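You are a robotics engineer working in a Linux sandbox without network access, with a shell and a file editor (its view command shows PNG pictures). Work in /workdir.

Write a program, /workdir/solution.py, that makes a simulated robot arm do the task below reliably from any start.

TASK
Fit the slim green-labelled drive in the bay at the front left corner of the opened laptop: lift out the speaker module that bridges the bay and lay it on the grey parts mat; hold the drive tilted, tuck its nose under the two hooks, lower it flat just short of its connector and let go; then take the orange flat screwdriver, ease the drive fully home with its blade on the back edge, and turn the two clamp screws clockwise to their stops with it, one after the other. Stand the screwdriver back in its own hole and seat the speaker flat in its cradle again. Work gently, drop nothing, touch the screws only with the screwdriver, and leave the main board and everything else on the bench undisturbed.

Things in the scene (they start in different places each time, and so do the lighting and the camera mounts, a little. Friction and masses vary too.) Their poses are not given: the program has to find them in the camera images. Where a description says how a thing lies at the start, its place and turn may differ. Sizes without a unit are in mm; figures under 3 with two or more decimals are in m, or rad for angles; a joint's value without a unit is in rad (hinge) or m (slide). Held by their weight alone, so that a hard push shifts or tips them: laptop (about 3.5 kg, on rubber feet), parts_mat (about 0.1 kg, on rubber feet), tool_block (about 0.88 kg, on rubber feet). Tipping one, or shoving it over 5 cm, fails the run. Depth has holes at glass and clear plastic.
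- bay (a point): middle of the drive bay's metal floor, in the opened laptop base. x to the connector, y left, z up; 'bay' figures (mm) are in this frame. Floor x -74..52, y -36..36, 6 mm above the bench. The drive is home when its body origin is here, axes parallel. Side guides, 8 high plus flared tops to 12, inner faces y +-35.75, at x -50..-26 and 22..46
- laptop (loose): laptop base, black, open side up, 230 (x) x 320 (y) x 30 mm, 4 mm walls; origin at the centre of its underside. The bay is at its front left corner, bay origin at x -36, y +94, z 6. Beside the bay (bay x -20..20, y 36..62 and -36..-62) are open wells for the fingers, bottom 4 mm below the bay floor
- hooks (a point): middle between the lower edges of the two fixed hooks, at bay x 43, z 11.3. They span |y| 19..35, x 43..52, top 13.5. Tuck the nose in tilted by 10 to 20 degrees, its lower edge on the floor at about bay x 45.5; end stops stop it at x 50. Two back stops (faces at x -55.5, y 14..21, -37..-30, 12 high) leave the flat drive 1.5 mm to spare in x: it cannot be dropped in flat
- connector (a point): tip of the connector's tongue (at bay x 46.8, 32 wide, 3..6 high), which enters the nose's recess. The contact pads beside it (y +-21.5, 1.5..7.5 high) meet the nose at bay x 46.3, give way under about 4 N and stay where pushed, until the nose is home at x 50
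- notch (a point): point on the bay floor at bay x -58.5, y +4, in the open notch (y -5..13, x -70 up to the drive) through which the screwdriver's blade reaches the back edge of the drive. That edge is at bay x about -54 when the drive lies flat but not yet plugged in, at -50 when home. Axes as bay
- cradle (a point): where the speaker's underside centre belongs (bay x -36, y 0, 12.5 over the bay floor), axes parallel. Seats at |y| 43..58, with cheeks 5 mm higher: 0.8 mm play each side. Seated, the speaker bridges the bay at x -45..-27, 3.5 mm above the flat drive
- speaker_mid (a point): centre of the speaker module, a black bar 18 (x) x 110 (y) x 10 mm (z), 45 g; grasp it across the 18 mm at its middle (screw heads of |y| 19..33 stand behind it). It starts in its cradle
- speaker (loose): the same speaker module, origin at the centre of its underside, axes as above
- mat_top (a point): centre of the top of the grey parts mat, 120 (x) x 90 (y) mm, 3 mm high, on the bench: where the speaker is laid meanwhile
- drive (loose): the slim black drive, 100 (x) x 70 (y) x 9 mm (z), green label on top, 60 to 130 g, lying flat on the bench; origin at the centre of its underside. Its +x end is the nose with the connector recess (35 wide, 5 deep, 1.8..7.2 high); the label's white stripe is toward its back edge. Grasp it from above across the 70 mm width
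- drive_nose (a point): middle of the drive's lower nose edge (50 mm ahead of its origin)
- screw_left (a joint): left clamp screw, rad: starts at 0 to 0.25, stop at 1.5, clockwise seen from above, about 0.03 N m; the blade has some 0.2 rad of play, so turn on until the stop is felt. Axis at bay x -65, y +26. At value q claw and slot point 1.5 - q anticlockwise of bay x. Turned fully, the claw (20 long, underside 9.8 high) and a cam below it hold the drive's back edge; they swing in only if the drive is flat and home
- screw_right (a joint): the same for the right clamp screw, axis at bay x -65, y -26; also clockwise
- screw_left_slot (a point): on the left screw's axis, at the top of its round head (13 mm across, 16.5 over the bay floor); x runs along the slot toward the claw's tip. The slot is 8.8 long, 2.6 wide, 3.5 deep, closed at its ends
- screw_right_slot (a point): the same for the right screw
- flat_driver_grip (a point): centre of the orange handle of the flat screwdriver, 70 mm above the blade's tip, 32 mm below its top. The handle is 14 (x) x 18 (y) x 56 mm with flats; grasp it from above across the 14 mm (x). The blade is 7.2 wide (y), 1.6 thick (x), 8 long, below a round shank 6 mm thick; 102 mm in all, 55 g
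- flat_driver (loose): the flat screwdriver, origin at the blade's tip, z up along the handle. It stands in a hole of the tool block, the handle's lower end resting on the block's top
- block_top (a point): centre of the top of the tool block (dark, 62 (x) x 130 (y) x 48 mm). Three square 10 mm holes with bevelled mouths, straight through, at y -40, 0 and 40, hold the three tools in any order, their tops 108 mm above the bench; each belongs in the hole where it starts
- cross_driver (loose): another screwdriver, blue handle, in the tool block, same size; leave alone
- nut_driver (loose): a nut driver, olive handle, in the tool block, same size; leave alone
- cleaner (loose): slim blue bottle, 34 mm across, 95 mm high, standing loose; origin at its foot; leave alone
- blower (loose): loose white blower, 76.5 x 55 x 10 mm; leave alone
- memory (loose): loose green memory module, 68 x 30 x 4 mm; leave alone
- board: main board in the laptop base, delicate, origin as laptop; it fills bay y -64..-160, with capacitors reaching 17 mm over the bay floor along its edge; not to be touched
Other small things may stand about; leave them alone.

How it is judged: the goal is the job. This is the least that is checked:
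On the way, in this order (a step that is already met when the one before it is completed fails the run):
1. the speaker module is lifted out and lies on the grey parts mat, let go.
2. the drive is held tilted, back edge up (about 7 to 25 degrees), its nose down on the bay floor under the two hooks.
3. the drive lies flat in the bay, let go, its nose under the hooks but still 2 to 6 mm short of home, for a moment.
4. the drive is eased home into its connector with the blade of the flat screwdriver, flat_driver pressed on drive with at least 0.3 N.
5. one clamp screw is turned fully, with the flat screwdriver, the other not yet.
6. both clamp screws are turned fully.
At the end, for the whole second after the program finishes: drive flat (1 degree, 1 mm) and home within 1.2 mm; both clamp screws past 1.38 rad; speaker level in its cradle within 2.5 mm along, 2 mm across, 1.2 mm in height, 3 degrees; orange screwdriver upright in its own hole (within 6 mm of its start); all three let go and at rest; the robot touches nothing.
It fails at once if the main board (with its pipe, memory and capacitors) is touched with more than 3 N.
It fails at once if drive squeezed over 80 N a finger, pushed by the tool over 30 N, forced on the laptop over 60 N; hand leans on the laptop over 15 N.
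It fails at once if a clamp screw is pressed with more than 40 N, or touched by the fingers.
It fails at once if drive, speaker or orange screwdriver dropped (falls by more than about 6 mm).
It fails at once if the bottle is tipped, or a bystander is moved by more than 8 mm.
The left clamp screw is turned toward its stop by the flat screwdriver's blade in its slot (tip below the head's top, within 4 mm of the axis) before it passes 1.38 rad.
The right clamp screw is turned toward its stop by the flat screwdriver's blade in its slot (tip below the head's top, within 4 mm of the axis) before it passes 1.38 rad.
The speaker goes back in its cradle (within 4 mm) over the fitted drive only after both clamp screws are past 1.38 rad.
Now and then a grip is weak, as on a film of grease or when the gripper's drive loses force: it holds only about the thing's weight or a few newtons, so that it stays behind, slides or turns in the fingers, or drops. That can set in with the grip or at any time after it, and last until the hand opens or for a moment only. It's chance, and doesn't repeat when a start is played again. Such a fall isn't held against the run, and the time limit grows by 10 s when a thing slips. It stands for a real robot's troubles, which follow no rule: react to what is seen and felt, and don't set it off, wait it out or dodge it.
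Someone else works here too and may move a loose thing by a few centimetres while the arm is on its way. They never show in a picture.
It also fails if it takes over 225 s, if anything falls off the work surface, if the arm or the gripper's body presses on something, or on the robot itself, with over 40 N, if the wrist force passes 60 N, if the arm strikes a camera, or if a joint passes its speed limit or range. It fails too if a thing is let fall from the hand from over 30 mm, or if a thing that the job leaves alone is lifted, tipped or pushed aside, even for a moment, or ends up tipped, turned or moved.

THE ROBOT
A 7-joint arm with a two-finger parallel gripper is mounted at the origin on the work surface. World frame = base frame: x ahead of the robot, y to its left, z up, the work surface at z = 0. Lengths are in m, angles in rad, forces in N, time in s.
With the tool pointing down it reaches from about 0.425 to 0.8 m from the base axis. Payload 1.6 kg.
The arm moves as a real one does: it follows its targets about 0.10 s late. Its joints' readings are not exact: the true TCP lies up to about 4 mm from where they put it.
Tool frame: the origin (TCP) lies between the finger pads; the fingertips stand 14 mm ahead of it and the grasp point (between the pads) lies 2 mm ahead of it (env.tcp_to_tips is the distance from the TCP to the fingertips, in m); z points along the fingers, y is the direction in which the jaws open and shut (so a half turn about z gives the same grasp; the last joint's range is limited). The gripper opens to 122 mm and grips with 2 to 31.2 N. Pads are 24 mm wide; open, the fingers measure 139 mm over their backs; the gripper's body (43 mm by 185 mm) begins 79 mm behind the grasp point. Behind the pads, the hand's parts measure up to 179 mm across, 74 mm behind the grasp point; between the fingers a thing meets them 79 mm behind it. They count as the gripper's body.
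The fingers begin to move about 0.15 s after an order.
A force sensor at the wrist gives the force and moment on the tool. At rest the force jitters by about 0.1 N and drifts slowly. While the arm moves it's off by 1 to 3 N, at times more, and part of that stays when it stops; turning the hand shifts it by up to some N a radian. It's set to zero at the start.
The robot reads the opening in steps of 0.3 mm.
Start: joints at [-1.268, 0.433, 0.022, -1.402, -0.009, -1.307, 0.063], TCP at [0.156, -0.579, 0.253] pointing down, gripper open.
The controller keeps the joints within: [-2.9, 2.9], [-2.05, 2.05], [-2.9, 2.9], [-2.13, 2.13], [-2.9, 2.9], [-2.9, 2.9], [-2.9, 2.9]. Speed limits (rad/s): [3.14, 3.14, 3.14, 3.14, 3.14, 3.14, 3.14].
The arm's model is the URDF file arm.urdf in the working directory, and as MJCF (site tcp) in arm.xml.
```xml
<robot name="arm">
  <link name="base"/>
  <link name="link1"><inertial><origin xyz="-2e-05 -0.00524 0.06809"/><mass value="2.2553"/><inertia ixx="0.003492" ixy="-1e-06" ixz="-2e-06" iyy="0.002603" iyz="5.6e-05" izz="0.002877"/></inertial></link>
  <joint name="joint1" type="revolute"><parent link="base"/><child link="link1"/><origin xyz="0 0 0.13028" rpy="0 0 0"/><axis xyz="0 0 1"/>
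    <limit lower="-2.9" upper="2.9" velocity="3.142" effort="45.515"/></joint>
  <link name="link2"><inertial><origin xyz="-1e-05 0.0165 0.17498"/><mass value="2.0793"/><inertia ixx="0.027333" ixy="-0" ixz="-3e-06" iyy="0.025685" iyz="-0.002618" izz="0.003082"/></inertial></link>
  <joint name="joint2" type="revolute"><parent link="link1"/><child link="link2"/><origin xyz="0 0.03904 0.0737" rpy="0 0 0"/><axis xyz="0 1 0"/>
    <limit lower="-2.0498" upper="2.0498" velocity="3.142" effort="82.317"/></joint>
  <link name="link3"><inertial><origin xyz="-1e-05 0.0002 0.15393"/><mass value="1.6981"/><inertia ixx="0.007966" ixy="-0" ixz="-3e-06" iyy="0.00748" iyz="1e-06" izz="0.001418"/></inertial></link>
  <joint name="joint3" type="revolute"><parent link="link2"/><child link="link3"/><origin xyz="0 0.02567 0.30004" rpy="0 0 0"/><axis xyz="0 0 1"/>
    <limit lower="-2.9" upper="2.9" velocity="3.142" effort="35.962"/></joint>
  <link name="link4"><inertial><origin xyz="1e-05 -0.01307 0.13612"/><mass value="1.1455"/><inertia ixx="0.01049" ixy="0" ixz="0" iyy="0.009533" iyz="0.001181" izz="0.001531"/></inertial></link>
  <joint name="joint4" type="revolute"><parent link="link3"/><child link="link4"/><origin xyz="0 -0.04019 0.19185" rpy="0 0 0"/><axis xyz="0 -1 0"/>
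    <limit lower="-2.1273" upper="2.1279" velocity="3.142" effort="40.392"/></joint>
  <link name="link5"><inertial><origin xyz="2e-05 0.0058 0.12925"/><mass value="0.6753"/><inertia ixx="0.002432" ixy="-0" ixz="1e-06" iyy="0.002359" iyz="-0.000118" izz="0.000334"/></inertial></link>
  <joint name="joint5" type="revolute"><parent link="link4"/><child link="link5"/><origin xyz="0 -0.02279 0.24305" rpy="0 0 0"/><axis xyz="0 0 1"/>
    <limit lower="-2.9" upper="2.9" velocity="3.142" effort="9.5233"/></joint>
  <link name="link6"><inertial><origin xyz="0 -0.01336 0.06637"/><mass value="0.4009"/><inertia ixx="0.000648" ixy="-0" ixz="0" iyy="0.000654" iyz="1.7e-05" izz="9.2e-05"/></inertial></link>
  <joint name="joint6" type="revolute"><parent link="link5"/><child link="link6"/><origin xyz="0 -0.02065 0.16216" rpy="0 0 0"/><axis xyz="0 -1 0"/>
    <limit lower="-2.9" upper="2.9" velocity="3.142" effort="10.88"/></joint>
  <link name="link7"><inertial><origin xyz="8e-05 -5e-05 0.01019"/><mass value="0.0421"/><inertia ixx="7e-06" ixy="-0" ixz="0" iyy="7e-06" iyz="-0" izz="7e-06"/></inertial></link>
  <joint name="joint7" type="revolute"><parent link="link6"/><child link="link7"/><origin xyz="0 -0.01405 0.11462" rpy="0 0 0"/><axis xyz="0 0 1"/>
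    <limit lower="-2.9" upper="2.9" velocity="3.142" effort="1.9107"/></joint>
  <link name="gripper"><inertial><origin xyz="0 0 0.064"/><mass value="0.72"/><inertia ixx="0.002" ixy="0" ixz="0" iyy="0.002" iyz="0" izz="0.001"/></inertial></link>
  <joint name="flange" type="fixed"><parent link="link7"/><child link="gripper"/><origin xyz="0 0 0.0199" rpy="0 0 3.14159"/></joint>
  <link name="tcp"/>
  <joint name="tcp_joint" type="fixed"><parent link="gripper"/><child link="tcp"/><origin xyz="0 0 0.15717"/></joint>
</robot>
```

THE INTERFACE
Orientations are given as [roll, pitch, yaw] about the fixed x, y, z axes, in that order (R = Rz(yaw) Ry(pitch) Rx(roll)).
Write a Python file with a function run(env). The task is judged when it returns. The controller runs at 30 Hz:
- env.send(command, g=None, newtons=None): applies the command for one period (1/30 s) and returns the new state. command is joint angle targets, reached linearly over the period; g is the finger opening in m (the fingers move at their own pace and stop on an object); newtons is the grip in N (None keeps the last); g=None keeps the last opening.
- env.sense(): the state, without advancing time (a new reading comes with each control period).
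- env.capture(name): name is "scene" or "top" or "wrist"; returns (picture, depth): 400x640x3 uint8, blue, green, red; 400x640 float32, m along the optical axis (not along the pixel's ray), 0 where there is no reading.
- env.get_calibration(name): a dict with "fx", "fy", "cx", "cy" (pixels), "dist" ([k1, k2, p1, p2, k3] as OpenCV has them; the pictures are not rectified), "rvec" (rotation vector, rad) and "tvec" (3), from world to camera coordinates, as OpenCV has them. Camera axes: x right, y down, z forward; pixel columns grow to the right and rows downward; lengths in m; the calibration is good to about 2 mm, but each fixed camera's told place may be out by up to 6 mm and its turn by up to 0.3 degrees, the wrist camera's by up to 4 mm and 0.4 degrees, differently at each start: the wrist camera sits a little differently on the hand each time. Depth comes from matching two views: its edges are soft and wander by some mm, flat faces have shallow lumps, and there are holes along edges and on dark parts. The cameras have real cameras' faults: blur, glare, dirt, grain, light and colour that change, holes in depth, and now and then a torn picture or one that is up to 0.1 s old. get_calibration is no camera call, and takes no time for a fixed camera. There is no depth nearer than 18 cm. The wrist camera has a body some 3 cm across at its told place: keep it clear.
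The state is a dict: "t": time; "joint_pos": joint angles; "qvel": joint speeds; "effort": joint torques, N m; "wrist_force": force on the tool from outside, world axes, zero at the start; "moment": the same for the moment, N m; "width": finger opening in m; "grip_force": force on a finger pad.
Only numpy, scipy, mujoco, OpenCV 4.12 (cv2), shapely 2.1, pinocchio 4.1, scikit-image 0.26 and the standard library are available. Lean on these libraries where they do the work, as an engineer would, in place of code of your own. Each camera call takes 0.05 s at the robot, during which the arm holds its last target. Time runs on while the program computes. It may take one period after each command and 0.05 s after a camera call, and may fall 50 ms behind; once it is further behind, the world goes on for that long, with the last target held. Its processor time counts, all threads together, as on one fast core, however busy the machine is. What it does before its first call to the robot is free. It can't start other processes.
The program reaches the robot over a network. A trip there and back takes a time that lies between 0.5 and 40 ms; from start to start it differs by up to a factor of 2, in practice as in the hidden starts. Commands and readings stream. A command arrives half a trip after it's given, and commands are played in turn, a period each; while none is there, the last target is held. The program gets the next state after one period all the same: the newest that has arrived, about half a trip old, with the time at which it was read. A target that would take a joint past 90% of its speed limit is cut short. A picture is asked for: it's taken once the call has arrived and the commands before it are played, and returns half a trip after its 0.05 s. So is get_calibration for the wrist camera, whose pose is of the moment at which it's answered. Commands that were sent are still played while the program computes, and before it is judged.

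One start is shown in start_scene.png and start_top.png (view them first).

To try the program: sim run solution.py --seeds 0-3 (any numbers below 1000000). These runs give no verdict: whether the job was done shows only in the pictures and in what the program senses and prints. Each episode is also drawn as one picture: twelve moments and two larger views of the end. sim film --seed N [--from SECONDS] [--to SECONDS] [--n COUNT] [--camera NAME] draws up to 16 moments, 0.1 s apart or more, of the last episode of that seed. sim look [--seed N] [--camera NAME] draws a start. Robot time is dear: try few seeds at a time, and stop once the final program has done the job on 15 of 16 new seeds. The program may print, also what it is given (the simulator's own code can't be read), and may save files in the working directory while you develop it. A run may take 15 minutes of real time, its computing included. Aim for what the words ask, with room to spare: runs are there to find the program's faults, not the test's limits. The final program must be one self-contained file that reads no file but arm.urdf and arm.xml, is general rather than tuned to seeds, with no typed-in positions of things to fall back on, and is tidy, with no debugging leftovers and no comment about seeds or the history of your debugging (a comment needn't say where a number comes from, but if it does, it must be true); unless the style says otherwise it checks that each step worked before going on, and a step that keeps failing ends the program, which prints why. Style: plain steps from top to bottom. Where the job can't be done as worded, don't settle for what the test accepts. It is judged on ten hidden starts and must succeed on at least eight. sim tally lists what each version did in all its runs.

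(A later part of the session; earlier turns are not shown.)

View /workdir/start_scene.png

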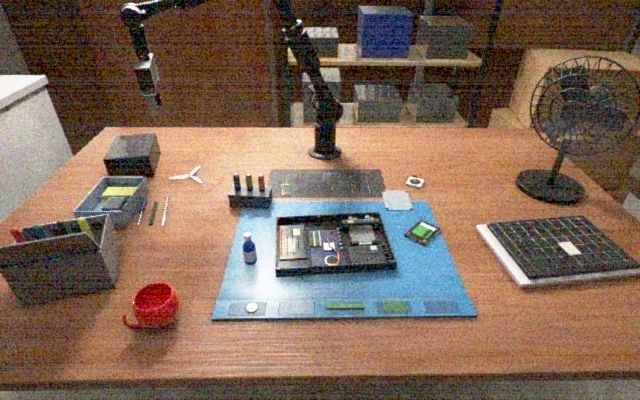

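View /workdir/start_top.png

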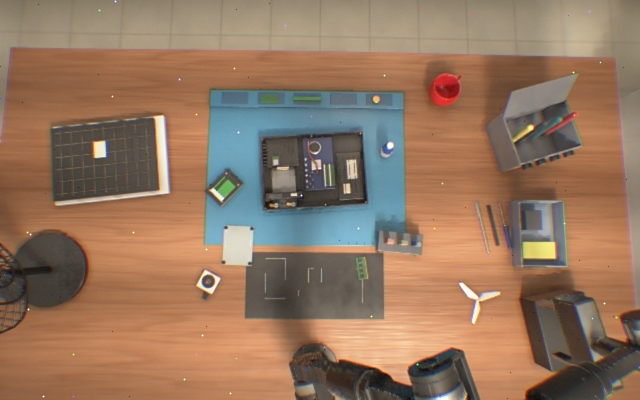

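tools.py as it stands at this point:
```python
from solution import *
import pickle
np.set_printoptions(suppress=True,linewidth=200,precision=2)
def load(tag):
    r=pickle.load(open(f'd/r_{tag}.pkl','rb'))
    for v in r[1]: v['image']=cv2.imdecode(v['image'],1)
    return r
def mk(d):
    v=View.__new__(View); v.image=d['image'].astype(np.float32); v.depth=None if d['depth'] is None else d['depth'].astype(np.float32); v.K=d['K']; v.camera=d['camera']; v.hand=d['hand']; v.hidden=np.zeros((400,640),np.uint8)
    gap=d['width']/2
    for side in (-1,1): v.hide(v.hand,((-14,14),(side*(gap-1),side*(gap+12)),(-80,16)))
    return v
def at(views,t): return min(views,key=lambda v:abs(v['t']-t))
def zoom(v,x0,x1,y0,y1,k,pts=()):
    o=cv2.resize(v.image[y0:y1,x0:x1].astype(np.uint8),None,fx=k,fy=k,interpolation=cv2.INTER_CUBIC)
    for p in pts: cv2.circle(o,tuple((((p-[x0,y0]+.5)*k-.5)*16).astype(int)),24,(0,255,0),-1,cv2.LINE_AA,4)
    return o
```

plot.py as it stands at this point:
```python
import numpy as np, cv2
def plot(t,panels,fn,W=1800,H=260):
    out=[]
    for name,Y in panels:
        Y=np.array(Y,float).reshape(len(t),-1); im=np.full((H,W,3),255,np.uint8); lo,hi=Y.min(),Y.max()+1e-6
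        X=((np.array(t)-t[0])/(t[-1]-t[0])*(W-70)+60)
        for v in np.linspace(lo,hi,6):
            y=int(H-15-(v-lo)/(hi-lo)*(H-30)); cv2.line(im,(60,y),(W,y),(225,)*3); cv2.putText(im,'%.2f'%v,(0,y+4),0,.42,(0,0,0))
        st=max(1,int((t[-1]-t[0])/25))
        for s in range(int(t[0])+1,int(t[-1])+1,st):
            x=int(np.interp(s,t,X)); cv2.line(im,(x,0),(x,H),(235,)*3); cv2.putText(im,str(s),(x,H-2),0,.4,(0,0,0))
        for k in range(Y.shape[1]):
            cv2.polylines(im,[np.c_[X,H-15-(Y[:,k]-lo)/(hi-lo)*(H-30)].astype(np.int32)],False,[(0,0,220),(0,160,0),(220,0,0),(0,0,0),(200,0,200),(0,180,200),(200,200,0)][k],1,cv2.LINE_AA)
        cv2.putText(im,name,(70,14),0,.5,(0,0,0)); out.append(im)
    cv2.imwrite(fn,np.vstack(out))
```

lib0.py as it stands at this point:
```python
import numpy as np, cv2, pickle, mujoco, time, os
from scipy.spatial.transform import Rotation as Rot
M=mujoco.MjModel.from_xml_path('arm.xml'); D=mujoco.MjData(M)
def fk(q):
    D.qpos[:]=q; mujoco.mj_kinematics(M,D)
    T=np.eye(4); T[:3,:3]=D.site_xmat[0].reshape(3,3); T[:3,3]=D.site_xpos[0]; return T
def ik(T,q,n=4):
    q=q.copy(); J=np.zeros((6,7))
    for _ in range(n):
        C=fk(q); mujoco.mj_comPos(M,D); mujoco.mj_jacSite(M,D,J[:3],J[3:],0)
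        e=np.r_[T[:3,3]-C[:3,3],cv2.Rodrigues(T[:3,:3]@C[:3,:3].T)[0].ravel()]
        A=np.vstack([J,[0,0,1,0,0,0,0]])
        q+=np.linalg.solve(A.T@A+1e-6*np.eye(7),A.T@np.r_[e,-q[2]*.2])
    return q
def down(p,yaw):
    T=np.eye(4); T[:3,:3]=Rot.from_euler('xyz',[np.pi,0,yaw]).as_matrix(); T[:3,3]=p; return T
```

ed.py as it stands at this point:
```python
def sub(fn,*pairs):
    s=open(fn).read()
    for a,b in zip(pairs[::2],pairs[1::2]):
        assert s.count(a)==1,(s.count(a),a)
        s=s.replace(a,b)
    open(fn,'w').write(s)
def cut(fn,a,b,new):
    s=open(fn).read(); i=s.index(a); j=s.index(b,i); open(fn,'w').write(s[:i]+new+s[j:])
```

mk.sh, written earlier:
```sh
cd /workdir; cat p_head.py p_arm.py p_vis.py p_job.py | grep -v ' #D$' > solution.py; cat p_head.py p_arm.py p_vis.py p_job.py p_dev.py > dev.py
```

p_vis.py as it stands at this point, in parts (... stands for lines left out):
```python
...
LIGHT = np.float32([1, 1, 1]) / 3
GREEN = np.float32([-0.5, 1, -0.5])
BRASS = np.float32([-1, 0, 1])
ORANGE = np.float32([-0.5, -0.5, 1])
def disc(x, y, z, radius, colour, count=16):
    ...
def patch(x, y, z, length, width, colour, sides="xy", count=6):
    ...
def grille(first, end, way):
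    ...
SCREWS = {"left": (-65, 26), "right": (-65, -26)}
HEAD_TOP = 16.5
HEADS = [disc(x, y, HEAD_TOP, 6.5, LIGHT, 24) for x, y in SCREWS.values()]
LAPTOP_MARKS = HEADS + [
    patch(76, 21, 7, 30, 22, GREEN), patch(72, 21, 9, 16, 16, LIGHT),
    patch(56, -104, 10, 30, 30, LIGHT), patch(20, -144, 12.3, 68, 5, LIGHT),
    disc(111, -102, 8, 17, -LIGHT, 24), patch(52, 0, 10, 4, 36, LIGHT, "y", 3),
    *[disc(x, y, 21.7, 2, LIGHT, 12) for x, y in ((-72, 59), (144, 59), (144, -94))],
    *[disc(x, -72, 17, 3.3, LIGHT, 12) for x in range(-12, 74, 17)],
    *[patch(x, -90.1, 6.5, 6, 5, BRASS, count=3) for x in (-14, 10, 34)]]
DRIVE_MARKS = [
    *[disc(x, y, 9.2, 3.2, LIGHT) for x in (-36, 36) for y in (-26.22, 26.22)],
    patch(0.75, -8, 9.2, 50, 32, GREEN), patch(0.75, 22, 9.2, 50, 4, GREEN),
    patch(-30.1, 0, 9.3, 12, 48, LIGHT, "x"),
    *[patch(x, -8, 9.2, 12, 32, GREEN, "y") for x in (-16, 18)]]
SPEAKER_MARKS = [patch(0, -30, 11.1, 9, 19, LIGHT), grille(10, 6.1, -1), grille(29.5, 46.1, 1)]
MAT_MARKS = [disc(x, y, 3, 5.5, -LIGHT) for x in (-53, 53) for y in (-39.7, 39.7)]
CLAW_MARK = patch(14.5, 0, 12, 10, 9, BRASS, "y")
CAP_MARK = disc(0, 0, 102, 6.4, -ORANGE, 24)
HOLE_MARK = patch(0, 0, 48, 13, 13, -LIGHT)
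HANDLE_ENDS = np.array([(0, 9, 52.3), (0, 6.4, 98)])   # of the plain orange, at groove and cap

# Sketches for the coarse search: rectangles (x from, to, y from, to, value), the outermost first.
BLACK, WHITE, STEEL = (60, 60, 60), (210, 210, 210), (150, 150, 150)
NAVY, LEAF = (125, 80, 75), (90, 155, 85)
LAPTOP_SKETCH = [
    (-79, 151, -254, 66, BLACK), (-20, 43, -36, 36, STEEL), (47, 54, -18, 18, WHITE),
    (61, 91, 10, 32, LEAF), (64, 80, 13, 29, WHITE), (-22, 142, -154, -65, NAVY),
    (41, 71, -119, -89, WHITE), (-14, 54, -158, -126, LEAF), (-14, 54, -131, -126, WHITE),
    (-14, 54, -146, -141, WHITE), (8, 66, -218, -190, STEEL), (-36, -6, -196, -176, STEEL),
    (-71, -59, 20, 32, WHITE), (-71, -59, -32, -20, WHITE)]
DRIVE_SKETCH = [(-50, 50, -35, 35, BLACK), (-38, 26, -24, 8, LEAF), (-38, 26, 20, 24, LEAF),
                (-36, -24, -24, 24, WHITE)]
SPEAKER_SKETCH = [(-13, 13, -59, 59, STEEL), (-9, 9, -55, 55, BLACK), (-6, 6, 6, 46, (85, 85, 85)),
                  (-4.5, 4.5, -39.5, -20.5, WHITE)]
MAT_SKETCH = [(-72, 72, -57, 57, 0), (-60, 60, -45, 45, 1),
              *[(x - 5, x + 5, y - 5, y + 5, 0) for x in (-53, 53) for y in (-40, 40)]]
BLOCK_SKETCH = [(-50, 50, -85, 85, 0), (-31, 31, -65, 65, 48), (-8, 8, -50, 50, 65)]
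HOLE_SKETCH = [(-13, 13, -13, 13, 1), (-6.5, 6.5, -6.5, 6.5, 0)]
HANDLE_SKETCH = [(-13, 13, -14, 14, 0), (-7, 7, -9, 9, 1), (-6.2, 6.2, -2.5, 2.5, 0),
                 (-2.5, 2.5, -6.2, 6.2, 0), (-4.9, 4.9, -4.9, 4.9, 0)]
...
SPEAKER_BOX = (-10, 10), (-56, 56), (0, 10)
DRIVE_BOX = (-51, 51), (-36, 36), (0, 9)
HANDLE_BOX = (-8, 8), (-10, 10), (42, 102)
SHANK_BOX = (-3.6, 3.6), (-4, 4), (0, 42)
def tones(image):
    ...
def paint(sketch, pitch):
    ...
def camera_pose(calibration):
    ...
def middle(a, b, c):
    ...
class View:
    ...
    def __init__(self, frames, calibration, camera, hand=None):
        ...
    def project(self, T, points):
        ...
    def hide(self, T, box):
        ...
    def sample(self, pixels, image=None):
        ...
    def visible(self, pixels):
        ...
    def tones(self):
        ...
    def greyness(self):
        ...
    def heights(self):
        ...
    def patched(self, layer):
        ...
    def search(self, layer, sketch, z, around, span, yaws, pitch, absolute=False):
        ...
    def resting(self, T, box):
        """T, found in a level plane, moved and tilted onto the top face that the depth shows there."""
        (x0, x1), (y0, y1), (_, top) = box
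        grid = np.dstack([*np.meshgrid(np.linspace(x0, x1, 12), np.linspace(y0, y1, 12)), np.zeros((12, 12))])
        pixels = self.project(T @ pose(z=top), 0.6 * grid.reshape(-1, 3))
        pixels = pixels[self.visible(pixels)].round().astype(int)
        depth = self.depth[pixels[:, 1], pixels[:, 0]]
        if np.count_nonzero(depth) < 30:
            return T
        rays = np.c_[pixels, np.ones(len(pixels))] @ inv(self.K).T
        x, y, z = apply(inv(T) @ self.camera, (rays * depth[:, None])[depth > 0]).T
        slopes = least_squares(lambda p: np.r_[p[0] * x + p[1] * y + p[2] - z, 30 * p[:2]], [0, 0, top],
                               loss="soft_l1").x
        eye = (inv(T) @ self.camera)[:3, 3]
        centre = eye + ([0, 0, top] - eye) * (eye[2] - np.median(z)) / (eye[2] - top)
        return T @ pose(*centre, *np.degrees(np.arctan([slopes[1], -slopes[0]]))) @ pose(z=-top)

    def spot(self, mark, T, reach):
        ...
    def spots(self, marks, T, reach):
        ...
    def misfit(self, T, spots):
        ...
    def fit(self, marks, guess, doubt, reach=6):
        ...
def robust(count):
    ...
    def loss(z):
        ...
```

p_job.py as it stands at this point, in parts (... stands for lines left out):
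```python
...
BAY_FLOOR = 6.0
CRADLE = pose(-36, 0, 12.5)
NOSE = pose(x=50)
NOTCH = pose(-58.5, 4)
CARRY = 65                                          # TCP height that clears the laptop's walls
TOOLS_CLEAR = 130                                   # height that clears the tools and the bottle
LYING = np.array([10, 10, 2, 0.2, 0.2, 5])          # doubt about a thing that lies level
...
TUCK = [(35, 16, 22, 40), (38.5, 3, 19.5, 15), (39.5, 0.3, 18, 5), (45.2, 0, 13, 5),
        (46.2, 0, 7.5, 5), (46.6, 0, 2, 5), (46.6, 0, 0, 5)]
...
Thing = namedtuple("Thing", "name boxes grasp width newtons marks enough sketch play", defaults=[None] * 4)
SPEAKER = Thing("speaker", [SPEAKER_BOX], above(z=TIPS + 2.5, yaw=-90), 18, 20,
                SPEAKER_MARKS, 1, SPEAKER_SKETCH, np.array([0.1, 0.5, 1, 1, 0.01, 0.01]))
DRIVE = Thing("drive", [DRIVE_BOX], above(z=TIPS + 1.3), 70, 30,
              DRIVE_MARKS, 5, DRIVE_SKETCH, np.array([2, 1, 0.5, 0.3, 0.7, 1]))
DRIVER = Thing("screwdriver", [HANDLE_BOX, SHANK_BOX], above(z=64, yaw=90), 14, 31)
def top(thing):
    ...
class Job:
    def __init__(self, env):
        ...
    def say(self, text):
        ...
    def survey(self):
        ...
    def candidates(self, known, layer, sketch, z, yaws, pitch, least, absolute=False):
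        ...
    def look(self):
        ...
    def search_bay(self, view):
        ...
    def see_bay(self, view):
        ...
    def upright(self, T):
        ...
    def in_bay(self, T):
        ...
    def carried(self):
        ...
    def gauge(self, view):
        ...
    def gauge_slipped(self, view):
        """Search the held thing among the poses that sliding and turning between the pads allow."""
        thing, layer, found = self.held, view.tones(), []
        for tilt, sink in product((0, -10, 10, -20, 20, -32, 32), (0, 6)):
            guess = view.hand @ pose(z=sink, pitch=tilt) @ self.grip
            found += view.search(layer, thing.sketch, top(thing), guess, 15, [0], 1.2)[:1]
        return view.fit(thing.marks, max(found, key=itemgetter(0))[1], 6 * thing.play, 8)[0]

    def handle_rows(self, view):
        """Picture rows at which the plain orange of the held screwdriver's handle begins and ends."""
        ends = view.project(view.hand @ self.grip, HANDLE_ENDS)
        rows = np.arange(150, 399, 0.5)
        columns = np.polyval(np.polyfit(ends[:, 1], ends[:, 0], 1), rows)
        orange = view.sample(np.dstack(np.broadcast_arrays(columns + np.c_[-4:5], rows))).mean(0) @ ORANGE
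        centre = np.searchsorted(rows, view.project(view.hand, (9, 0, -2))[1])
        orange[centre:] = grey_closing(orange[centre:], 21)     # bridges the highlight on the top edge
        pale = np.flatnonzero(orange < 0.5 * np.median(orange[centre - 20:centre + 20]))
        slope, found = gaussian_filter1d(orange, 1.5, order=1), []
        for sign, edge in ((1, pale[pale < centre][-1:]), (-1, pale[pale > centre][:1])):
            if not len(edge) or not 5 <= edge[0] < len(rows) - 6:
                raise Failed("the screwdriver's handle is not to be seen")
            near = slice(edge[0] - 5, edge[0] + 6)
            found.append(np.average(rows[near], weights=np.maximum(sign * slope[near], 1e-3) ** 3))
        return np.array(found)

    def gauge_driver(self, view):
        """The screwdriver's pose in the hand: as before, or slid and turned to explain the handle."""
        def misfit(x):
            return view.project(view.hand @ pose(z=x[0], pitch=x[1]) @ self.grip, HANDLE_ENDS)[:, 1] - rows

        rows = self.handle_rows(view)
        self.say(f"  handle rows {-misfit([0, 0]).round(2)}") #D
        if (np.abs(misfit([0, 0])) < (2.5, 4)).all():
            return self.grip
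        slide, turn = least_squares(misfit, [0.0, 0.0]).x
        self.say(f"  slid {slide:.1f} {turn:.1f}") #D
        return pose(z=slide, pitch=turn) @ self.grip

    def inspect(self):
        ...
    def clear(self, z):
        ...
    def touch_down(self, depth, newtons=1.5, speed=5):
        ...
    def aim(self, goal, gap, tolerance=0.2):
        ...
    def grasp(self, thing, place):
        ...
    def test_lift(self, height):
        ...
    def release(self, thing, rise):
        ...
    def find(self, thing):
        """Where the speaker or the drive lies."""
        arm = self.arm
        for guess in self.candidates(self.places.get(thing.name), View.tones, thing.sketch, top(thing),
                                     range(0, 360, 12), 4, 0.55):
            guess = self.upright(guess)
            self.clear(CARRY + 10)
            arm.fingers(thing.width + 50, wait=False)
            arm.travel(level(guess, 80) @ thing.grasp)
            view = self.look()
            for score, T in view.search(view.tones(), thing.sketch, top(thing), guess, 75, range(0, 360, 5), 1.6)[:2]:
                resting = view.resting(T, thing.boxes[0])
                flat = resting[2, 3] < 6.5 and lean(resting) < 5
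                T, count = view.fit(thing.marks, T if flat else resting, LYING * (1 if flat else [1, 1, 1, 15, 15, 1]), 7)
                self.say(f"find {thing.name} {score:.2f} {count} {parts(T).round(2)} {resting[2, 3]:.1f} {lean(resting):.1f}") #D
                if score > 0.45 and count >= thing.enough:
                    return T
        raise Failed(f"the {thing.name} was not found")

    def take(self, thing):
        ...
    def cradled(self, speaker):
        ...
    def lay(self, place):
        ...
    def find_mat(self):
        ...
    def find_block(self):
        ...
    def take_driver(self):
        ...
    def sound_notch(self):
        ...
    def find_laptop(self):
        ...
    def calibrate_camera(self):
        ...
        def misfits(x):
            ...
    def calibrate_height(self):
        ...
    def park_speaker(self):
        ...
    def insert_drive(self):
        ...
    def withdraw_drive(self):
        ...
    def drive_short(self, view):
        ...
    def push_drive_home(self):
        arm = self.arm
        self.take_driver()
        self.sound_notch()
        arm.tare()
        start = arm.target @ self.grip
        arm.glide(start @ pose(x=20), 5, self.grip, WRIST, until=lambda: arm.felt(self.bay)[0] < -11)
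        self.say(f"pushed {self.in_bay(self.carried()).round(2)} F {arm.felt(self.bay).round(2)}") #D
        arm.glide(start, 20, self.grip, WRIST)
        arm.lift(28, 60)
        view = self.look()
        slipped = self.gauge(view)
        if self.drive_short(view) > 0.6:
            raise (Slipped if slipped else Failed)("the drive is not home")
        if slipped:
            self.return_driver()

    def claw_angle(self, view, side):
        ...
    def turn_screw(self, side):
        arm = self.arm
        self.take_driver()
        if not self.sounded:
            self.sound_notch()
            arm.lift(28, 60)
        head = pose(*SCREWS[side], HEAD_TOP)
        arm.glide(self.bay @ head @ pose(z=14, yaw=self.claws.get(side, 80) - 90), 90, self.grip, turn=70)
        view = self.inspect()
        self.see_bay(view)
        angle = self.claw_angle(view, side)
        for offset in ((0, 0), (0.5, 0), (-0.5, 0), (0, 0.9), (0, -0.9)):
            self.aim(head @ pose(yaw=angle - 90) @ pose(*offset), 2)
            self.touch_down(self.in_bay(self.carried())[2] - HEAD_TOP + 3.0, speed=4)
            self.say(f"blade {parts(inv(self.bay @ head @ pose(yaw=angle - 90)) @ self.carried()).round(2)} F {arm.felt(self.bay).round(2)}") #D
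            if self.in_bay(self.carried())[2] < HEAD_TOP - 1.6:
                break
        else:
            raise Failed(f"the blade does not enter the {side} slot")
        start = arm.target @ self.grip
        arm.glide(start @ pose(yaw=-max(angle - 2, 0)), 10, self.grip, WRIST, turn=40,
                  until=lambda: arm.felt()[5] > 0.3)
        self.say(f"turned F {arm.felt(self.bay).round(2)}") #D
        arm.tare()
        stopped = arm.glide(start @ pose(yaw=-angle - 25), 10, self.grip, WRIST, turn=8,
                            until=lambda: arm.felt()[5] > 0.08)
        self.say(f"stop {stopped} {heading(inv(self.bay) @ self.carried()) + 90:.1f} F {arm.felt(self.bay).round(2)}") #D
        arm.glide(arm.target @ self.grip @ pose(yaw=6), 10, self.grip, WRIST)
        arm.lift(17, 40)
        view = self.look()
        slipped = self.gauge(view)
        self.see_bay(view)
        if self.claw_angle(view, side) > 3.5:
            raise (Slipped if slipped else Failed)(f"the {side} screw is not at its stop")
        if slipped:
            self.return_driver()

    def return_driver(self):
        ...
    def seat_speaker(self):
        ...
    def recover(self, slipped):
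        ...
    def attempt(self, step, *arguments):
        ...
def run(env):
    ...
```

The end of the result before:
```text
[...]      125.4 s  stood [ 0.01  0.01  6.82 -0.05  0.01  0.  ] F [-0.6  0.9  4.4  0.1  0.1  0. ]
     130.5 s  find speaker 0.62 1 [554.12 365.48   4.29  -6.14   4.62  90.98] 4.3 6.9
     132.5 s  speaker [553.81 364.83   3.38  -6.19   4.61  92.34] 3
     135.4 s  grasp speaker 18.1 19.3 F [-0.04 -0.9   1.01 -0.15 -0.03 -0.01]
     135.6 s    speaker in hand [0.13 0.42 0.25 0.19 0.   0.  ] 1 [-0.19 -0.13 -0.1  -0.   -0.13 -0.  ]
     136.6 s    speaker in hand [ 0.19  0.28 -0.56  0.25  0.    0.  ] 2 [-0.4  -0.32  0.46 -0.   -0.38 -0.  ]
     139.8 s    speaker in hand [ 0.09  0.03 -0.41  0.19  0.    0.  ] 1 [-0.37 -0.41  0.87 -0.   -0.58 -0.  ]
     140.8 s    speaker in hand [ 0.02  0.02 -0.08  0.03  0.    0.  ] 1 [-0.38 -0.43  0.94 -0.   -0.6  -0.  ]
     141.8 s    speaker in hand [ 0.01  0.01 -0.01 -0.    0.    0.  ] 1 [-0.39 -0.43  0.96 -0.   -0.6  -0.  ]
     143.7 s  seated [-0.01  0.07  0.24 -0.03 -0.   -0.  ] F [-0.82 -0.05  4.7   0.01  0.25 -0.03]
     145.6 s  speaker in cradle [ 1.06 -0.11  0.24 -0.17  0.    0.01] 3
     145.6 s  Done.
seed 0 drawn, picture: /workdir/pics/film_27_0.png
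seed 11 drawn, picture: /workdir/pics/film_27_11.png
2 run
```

```bash
cd /workdir; cat > a6.py <<'E'
from tools import *; from plot import plot; from lib0 import fk
log,V,fin=load('0.4974'); L=[l for l in log if 77<l[1]['t']<99]; t=[l[1]['t'] for l in L]
plot(t,[('F',[l[1]['wrist_force'] for l in L]),('Mz',[l[1]['moment'][2] for l in L]),('q7 err, effort',[[(l[1]['joint_pos'][6]-L[max(i-3,0)][0][6])*10,l[1]['effort'][6]] for i,l in enumerate(L)]),('yaw',[heading(inv(fin['bay'])@fk(l[1]['joint_pos'])) for l in L]),('w',[[l[1]['width']*1e3,l[1]['grip_force']] for l in L])],'pics/m.png',H=220)
log,V,fin=load('0.5028'); P=[];Z=[]
for tt in (66.4,71.5,73.6,82):
    d=at(V,tt); v=mk(d); g=at(V,66.4)['grip']; ends=v.project(v.hand@g,HANDLE_ENDS); rows=np.arange(220,360,.5); col=np.polyval(np.polyfit(ends[:,1],ends[:,0],1),rows)
    P.append(v.sample(np.dstack(np.broadcast_arrays(col+np.c_[-4:5],rows))).mean(0)); Z.append(zoom(v,285,385,210,360,4))
plot(rows,[('orange',np.array([p@ORANGE for p in P]).T),('red',np.array([p[:,2] for p in P]).T)],'pics/m1.png',W=1600); print(ends)
cv2.imwrite('pics/m1.png',np.vstack([cv2.imread('pics/m1.png'),np.hstack(Z)]))
E
python3 a6.py
```

View /workdir/pics/m.png

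View /workdir/pics/m1.png

```text
[[336.25 252.29]
 [343.76 316.81]]
```

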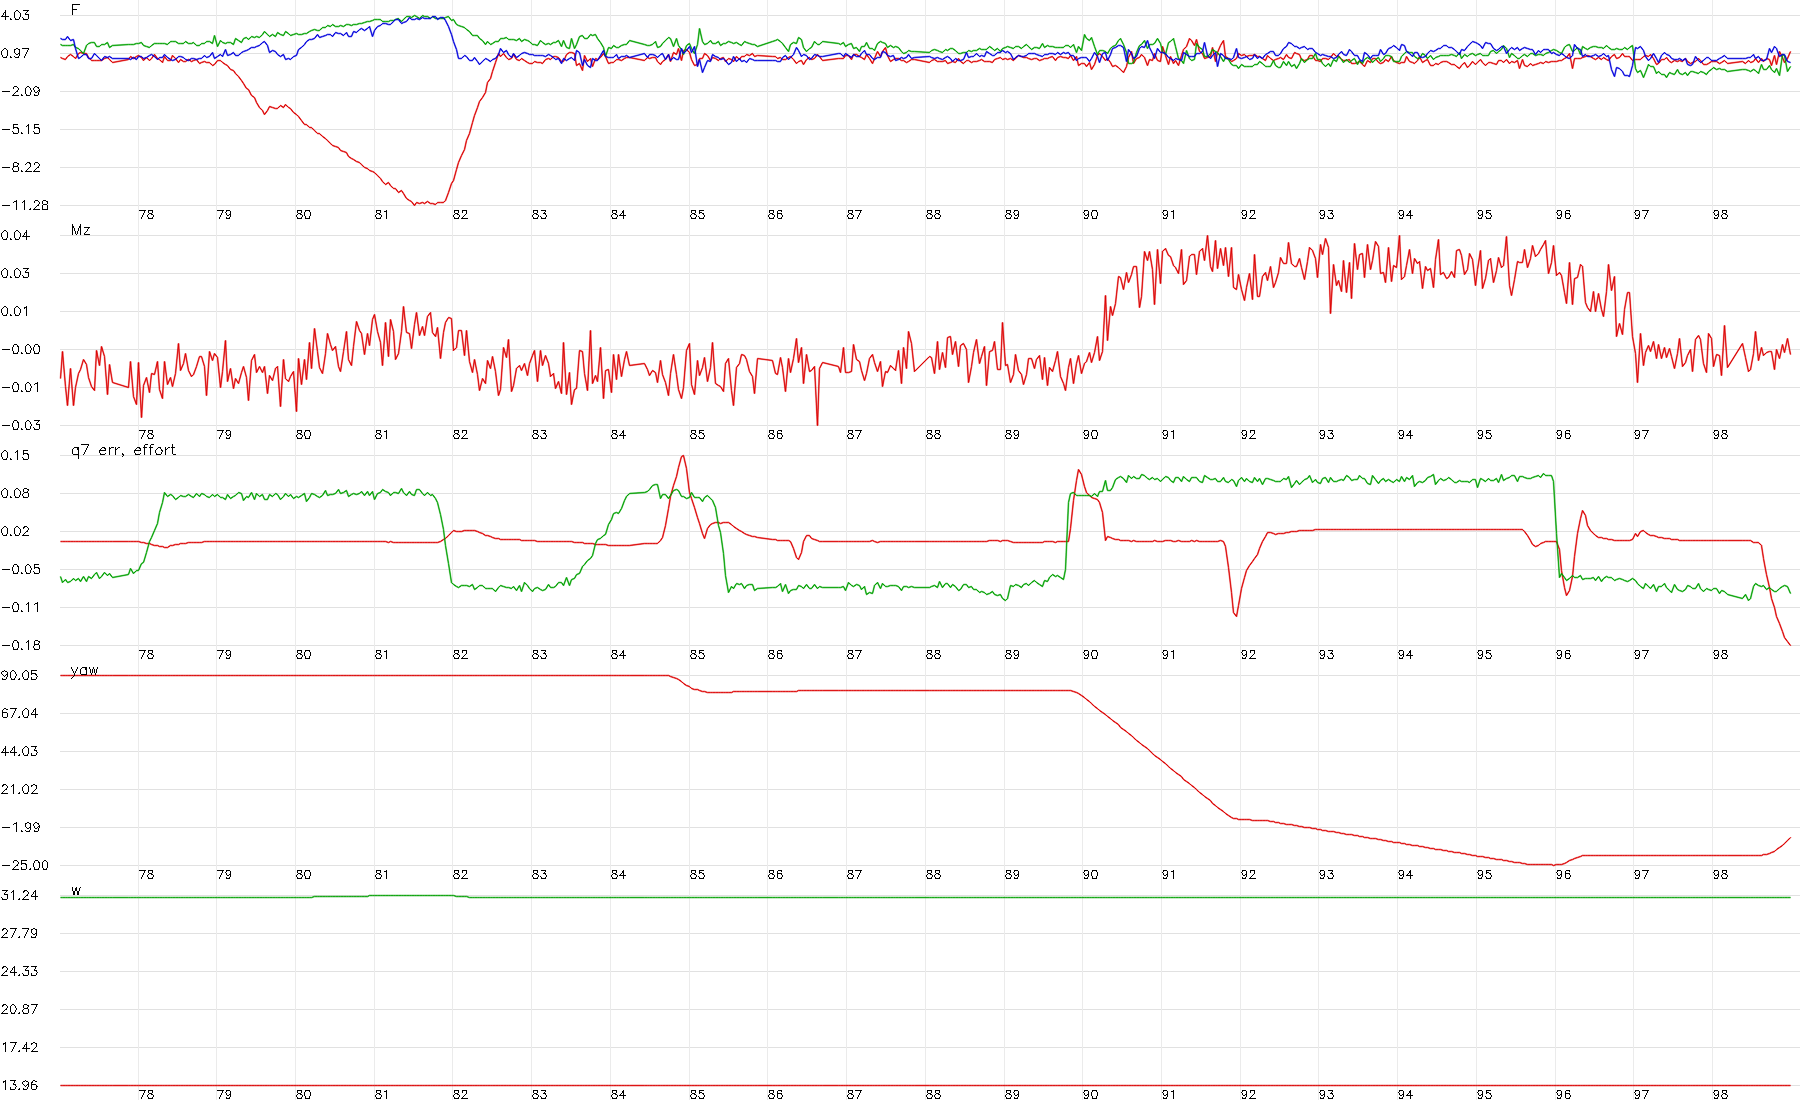

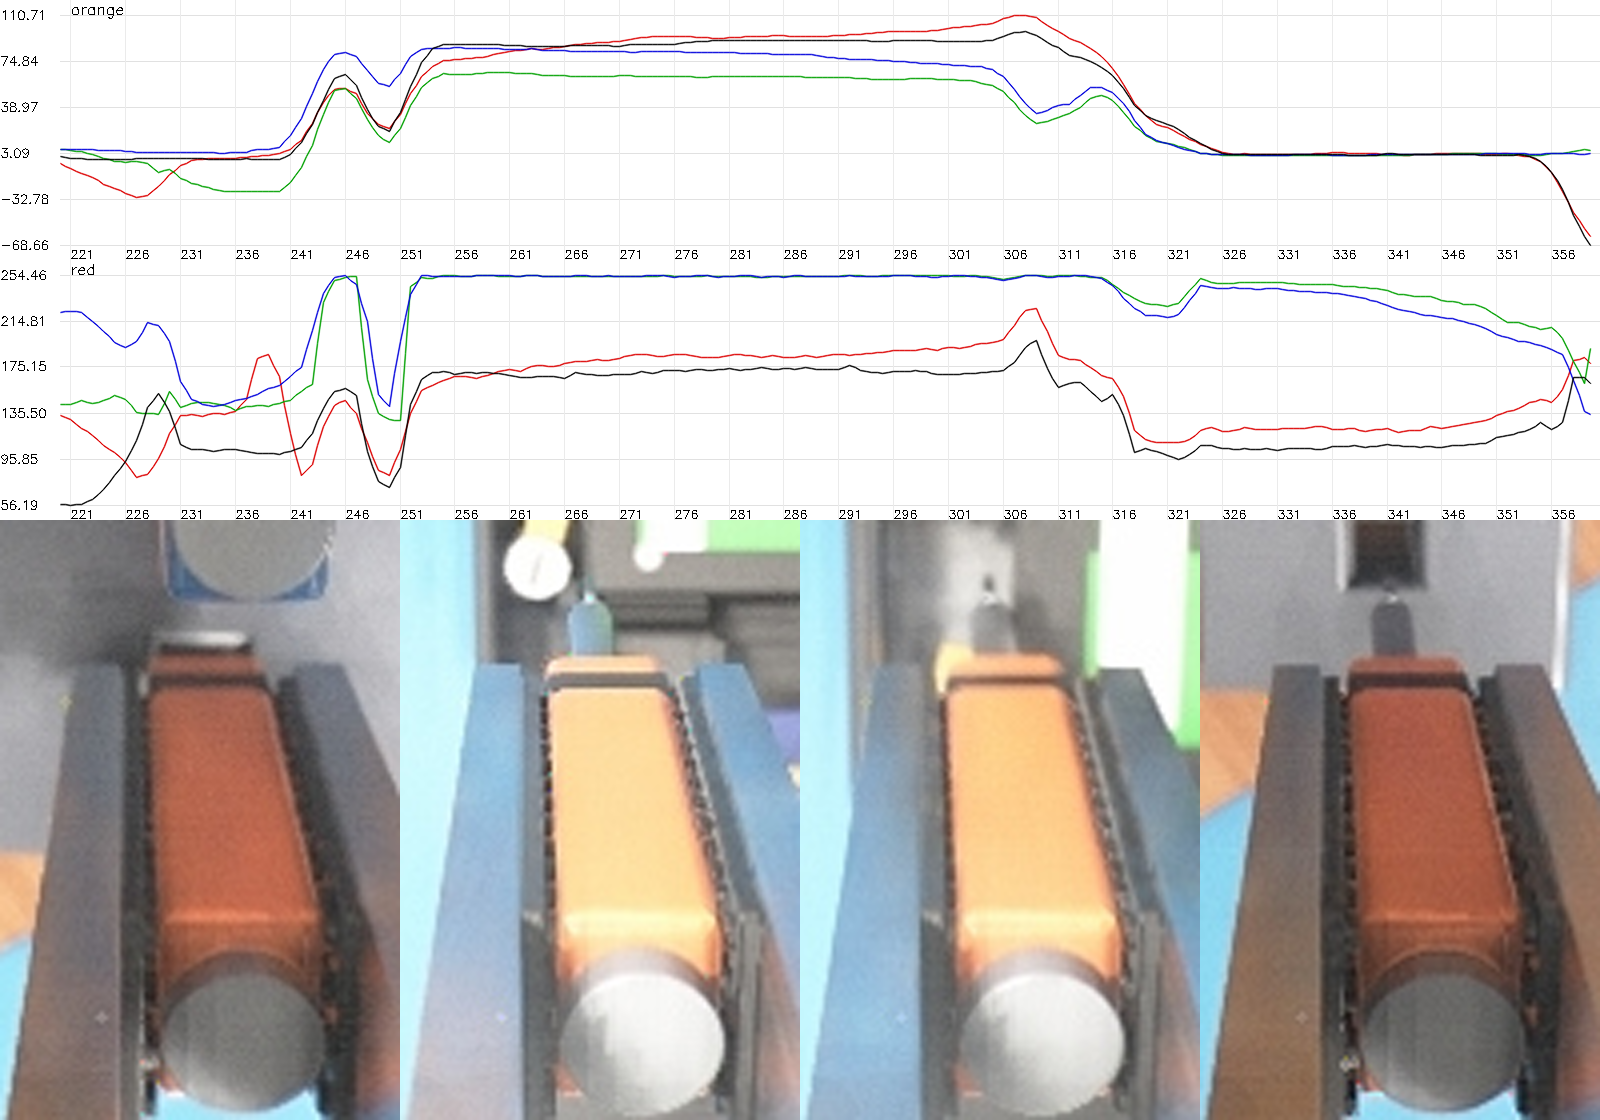

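```bash
cd /workdir; python3 - <<'E'
from ed import *
sub('p_vis.py',"HANDLE_ENDS = np.array([(0, 9, 52.3), (0, 6.4, 98)])   # of the plain orange, at groove and cap","HANDLE_LINES = np.array([(0, 9, 50), (0, 6.4, 98)])     # the dark groove, and the foot of the cap",
"30 * p[:2]","80 * p[:2]")
cut('p_job.py',"    def handle_rows","    def gauge_driver",'''    def handle_rows(self, view):
        """The picture rows of the held screwdriver's groove and of the foot of its cap."""
        lines = view.project(view.hand @ self.grip, HANDLE_LINES)
        rows = np.arange(150, 399, 0.5)
        columns = np.polyval(np.polyfit(lines[:, 1], lines[:, 0], 1), rows)
        colours = view.sample(np.dstack(np.broadcast_arrays(columns + np.c_[-4:5], rows))).mean(0)
        centre = np.searchsorted(rows, view.project(view.hand, (9, 0, -2))[1])
        dip = 1 - colours[:, 2] / (grey_closing(colours[:, 2], 15) + 1)
        orange = grey_closing(colours @ ORANGE, 21)     # bridges the highlight on the top edge
        groove = np.flatnonzero(dip[:centre] > 0.2)
        cap = centre + np.flatnonzero(orange[centre:] < 0.5 * np.median(orange[centre - 20:centre + 20]))
        if not len(groove) or not len(cap):
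            raise Failed("the screwdriver's handle is not to be seen")
        fall = -gaussian_filter1d(orange, 1.5, order=1)
        return np.array([np.average(rows, weights=np.maximum(signal, 1e-3) ** 3 * (np.abs(rows - near) < 3))
                         for signal, near in ((dip, rows[groove[-1]] - 1.5), (fall, rows[cap[0]]))])

''')
s=open('p_job.py').read().replace('HANDLE_ENDS','HANDLE_LINES'); open('p_job.py','w').write(s)
sub('p_job.py',"flat = resting[2, 3] < 6.5 and lean(resting) < 5","flat = resting[2, 3] < 6.5",
"        arm.glide(start @ pose(x=20), 5, self.grip, WRIST, until=lambda: arm.felt(self.bay)[0] < -11)",
'''
        def resisted():
            arrived = self.in_bay(self.carried())[0] > -50.8
            return -arm.felt(self.bay)[0] > (7 if arrived else 13)

        arm.glide(start @ pose(x=22), 5, self.grip, WRIST, until=resisted)''')
cut('p_job.py',"        arm.glide(start @ pose(yaw=-max(angle - 2, 0))","        arm.lift(17, 40)",'''        torques = deque(maxlen=4)

        def torque():
            torques.append(arm.state["effort"][6])
            return np.mean(torques)

        # Briskly while the screw cannot have arrived, then slowly until the stop is felt.
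        arm.glide(start @ pose(yaw=-angle - 8), 10, self.grip, WRIST, turn=40, until=lambda: torque() > 0.3)
        running = np.mean(torques)
        self.say(f"turned {running:.3f} F {arm.felt(self.bay).round(2)}") #D
        stopped = arm.glide(start @ pose(yaw=-angle - 50), 10, self.grip, WRIST, turn=15,
                            until=lambda: torque() > running + 0.025)
        self.say(f"stop {stopped} {heading(inv(self.bay) @ self.carried()) + 90:.1f} F {arm.felt(self.bay).round(2)}") #D
        arm.glide(self.bay @ pose(*self.in_bay(start)[:3], yaw=-95), 10, self.grip, WRIST, turn=60)
''')
E
cat > a7.py <<'E'
from tools import *; import sys
for tag in sys.argv[1:]:
    log,V,fin=load(tag); j=Job.__new__(Job); o=[]
    for d in V:
        if d['held']=='screwdriver':
            v=mk(d); j.grip=d['grip']; o.append('%.0f:%.1f,%.1f'%(d['t'],*(j.handle_rows(v)-v.project(v.hand@j.grip,HANDLE_LINES)[:,1])))
    print(tag,' '.join(o))
E
sh mk.sh; python3 a7.py 0.5028 0.4974;  sim run dev.py --seeds 0,2 > o.txt; grep -vE "   (bay|aim|search|handle)|in hand|nose" o.txt
```

```text
0.5028 66:-0.6,0.5 68:-0.5,0.4 71:-0.4,0.6 74:-0.6,0.9 79:9.4,-0.1 82:-0.1,0.0 100:-0.7,0.5 102:-0.6,0.4 105:-0.5,0.7 107:-0.6,0.7 112:9.4,-0.1 116:-0.1,-0.1 134:0.8,2.8 136:0.9,2.6 139:1.0,2.9 141:0.9,2.8 146:9.3,-0.1 149:-0.1,-0.0 167:-0.3,1.0 169:-0.3,0.8 172:-0.3,1.1 174:-0.3,1.2
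0.4974 66:0.3,0.9 68:0.4,0.7 71:0.4,1.1 73:0.3,1.2 74:0.3,1.1 78:-0.5,-0.2 84:-0.3,-0.3 86:-0.4,-0.1 87:-0.3,-0.1 88:-0.2,-0.1 98:-0.1,0.4 101:-0.2,-0.1 102:-0.2,-0.0 103:-0.2,-0.1 113:-0.2,0.2 117:-0.3,-0.6 120:-0.3,-0.8
seed 0: ran (152.72 s, 3.48 s of it while the program computed)
  peaks (forces smoothed over 0.04 s; joint_speed as a share of its limit): {'wrist_N': 7.27, 'joint_speed': 0.71}
  printed:
    TAG 0.5028
      10.0 s  calibrated [ 2.08 -2.31  0.   -0.26  0.08  0.    1.87 -2.13  0.    0.22  0.08  0.03] 0.09
      14.7 s  fingertips 0.09 F [-1.3 -0.2  4.1 -0.   0.2 -0. ]
      16.6 s  speaker [0.26 0.04 0.   0.   0.   0.  ] 3
      19.3 s  grasp speaker 17.8 20.0 F [-0.05  0.31  0.14  0.01 -0.    0.  ]
      23.3 s  mat [332.2 359.2  -0.9   0.1   0.1  -7.8] 0.82 3
      27.4 s  laid True [-0.   -0.    1.14  0.01  0.03  0.  ] F [-0.7 -0.5  5.1 -0.1  0.1  0. ]
      29.5 s  speaker on mat [0.51 0.4  0.63 0.15 0.   0.04] 3
      32.2 s  find drive 0.89 7 [609.79 284.38   0.53   0.32  -0.3   24.48] -1.1 0.3
      33.8 s  drive [609.55 284.19   0.26   0.27  -0.21  24.47] 7
      36.5 s  grasp drive 69.8 30.0 F [-0.17  0.03 -0.05 -0.    0.01  0.01]
      40.7 s  insert_drive: the drive has moved in the fingers
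      41.7 s  find drive 0.89 7 [609.32 285.26   0.5    0.31  -0.32  24.68] -1.2 0.2
      43.0 s  drive [609.18 284.11  -0.06   0.25  -0.26  24.65] 7
      45.8 s  grasp drive 69.8 30.0 F [ 0.13 -0.4  -0.4  -0.02 -0.01 -0.01]
      61.3 s  flat F [-3.14 -0.58  4.12 -0.27  0.64 -0.09]
      63.5 s  drive in bay [-3.82  0.59  0.36 -0.04  0.21 -0.02] 7
      67.6 s  block [ 387.5 -359.8    0.     0.     0.   -34. ] 0.94
      69.0 s  tool 40.0 [ 0.5 -0.8  0.  -0.   0.   2. ] 0.88 1
      73.7 s  grasp screwdriver 14.0 31.0 F [ 0.03  0.24  0.21  0.    0.01 -0.  ]
      86.8 s  notch -0.64 [-0.42571832  0.55870099]
      89.5 s  pushed [-50.17   4.04   2.28  -0.14  -1.45  -0.  ] F [-7.49  0.32  1.06  0.07  1.7  -0.01]
      92.0 s  drive in bay [ 0.05  0.54  0.18 -0.16 -0.04  0.11] 7
      94.0 s  claw left 84 82.8
      98.3 s  blade [ 0.01 -0.11 -2.98 -0.01 -0.01 -0.02] F [ 0.33  0.22  0.25  0.01 -0.01 -0.01]
     101.0 s  turned 0.107 F [-1.19  6.14  0.41  0.24  0.04 -0.03]
     103.4 s  stop True -39.5 F [ 0.5   7.46  0.14  0.28 -0.01 -0.02]
     105.7 s  claw left -4 -0.4
     108.1 s  claw right 78 76.9
     111.8 s  blade [ 0.01 -0.   -2.96  0.01 -0.01  0.01] F [ 0.26  0.07 -0.12 -0.   -0.01 -0.01]
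     114.4 s  turned 0.107 F [-0.58  5.62  0.29  0.18  0.01 -0.03]
     116.6 s  stop True -36.5 F [ 0.7   6.97  0.25  0.22 -0.03 -0.02]
     118.8 s  claw right -4 0.4
     122.8 s  block [ 387.5 -360.6    0.     0.     0.   -34. ] 0.93
     126.1 s  hole [  -1.3    2.4    0.     0.4    0.5 -180. ] 0.74 1
     131.3 s  stood [ 0.07  0.    6.56 -0.04 -0.05  0.01] F [ 0.   0.5  4.   0.1 -0.  -0. ]
     136.5 s  find speaker 0.55 3 [331.66 359.62   2.55   0.44  -0.17  82.61] 2.6 0.5
     137.9 s  speaker [331.87 359.26   3.08   0.44  -0.16  82.65] 3
     140.5 s  grasp speaker 17.8 20.0 F [-0.34 -0.17 -0.26 -0.    0.02  0.01]
     149.3 s  seated [ 0.18 -0.12  0.56  0.03  0.    0.02] F [-0.88 -0.    3.81 -0.19  0.14 -0.04]
     151.3 s  speaker in cradle [ 0.38  0.48 -0.12 -0.12  0.   -0.  ] 3
     151.3 s  Done.
seed 2: ran (147.89 s, 3.42 s of it while the program computed)
  peaks (forces smoothed over 0.04 s; joint_speed as a share of its limit): {'wrist_N': 7.56, 'joint_speed': 0.73}; upsets: ['parts_mat was moved 19 mm at 22.3 s']
  printed:
    TAG 0.5033
       9.8 s  calibrated [ 2.95 -1.58 -0.    0.22 -0.09  0.    1.9  -2.92 -0.17 -0.08 -0.05  0.07] 0.11
      14.9 s  fingertips 1.71 F [ 0.2  0.5  3.1  0.   0.  -0. ]
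      16.9 s  speaker [ 0.04 -0.44 -0.   -0.    0.    0.  ] 2
      19.6 s  grasp speaker 17.8 20.0 F [-0.14  0.6  -0.13 -0.   -0.   -0.  ]
      24.1 s  mat [364.7 242.1  -0.5   0.3  -0.3   2.4] 0.94 4
      28.4 s  laid True [ 0.02  0.14 -0.1   0.66  0.4   0.01] F [-0.4  0.1  3.7 -0.  -0.   0. ]
      30.5 s  speaker on mat [ 0.54 -0.1   0.2   0.02  0.    0.  ] 2
      34.4 s  find drive 0.91 9 [624.18 228.4    0.43  -0.27  -0.72 166.42] 1.0 0.4
      35.8 s  drive [623.85 228.05   0.2   -0.33  -0.49 166.37] 9
      38.5 s  grasp drive 69.8 30.0 F [ 0.67  0.06  0.12  0.    0.01 -0.01]
      55.0 s  flat F [-3.91 -0.57  5.68 -0.24  0.64 -0.04]
      57.1 s  drive in bay [-3.78  0.28  0.32 -0.04  0.11 -0.01] 9
      61.0 s  block [ 500.2 -303.6    0.     0.     0.    -2. ] 0.93
      62.5 s  tool -40.0 [-1.   0.2 -0.  -0.  -0.  -2. ] 0.88 1
      67.4 s  grasp screwdriver 14.0 31.0 F [ 0.52  0.23 -0.31  0.02 -0.02 -0.  ]
      80.5 s  notch -1.02 [-1.08893032 -2.03905169]
      83.3 s  pushed [-50.2    3.98   1.84  -0.11  -1.42  -0.01] F [-7.57 -0.24  1.05  0.01  1.78 -0.01]
      86.4 s  drive in bay [-0.03  0.18  0.38 -0.2   0.13  0.1 ] 8
      88.3 s  claw left 78 78.7
      93.3 s  blade [ 0.1  -0.21 -2.95 -0.15  0.05 -0.06] F [ 0.21  0.07 -0.19 -0.01  0.   -0.  ]
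      95.9 s  turned 0.107 F [ 0.84 -0.77  0.16 -0.02  0.02  0.  ]
      98.0 s  stop True -35.0 F [ 1.19 -0.77  0.25  0.02  0.09  0.03]
     100.3 s  claw left 0 -0.4
     102.7 s  claw right 84 83.0
     106.5 s  blade [ 0.06 -0.08 -2.91  0.03  0.    0.  ] F [-0.18 -0.25  0.28  0.01 -0.   -0.  ]
     109.2 s  turned 0.105 F [ 1.54 -0.14  0.36  0.04  0.01  0.01]
     111.1 s  stop True -32.5 F [ 1.75 -0.62  1.85  0.03  0.01  0.03]
     113.3 s  claw right 0 -0.3
     117.0 s  block [ 500.6 -302.2    0.     0.     0.    -2. ] 0.91
     120.3 s  hole [   1.4   -0.7    0.     0.5    0.4 -180. ] 0.75 1
     125.4 s  stood [-0.01 -0.11  6.93 -0.06  0.    0.02] F [-0.4 -0.1  3.5  0.  -0.   0. ]
     130.5 s  find speaker 0.70 3 [364.84 242.62   3.47   0.41  -0.18  92.64] 4.7 0.6
     131.7 s  speaker [364.86 242.34   3.47   0.41  -0.18  92.64] 1
     134.2 s  grasp speaker 17.8 20.0 F [-0.01  0.29  0.22 -0.02 -0.    0.  ]
     144.4 s  seated [-0.1   0.04 -1.2   0.3   0.1   0.01] F [-0.85  0.62  4.95 -0.04  0.14 -0.01]
     146.3 s  speaker in cradle [ 0.1  -0.41 -0.47 -0.59  0.    0.  ] 3
     146.3 s  Done.
seed 0 drawn, picture: /workdir/pics/film_29_0.png
seed 2 drawn, picture: /workdir/pics/film_29_2.png
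2 run
```

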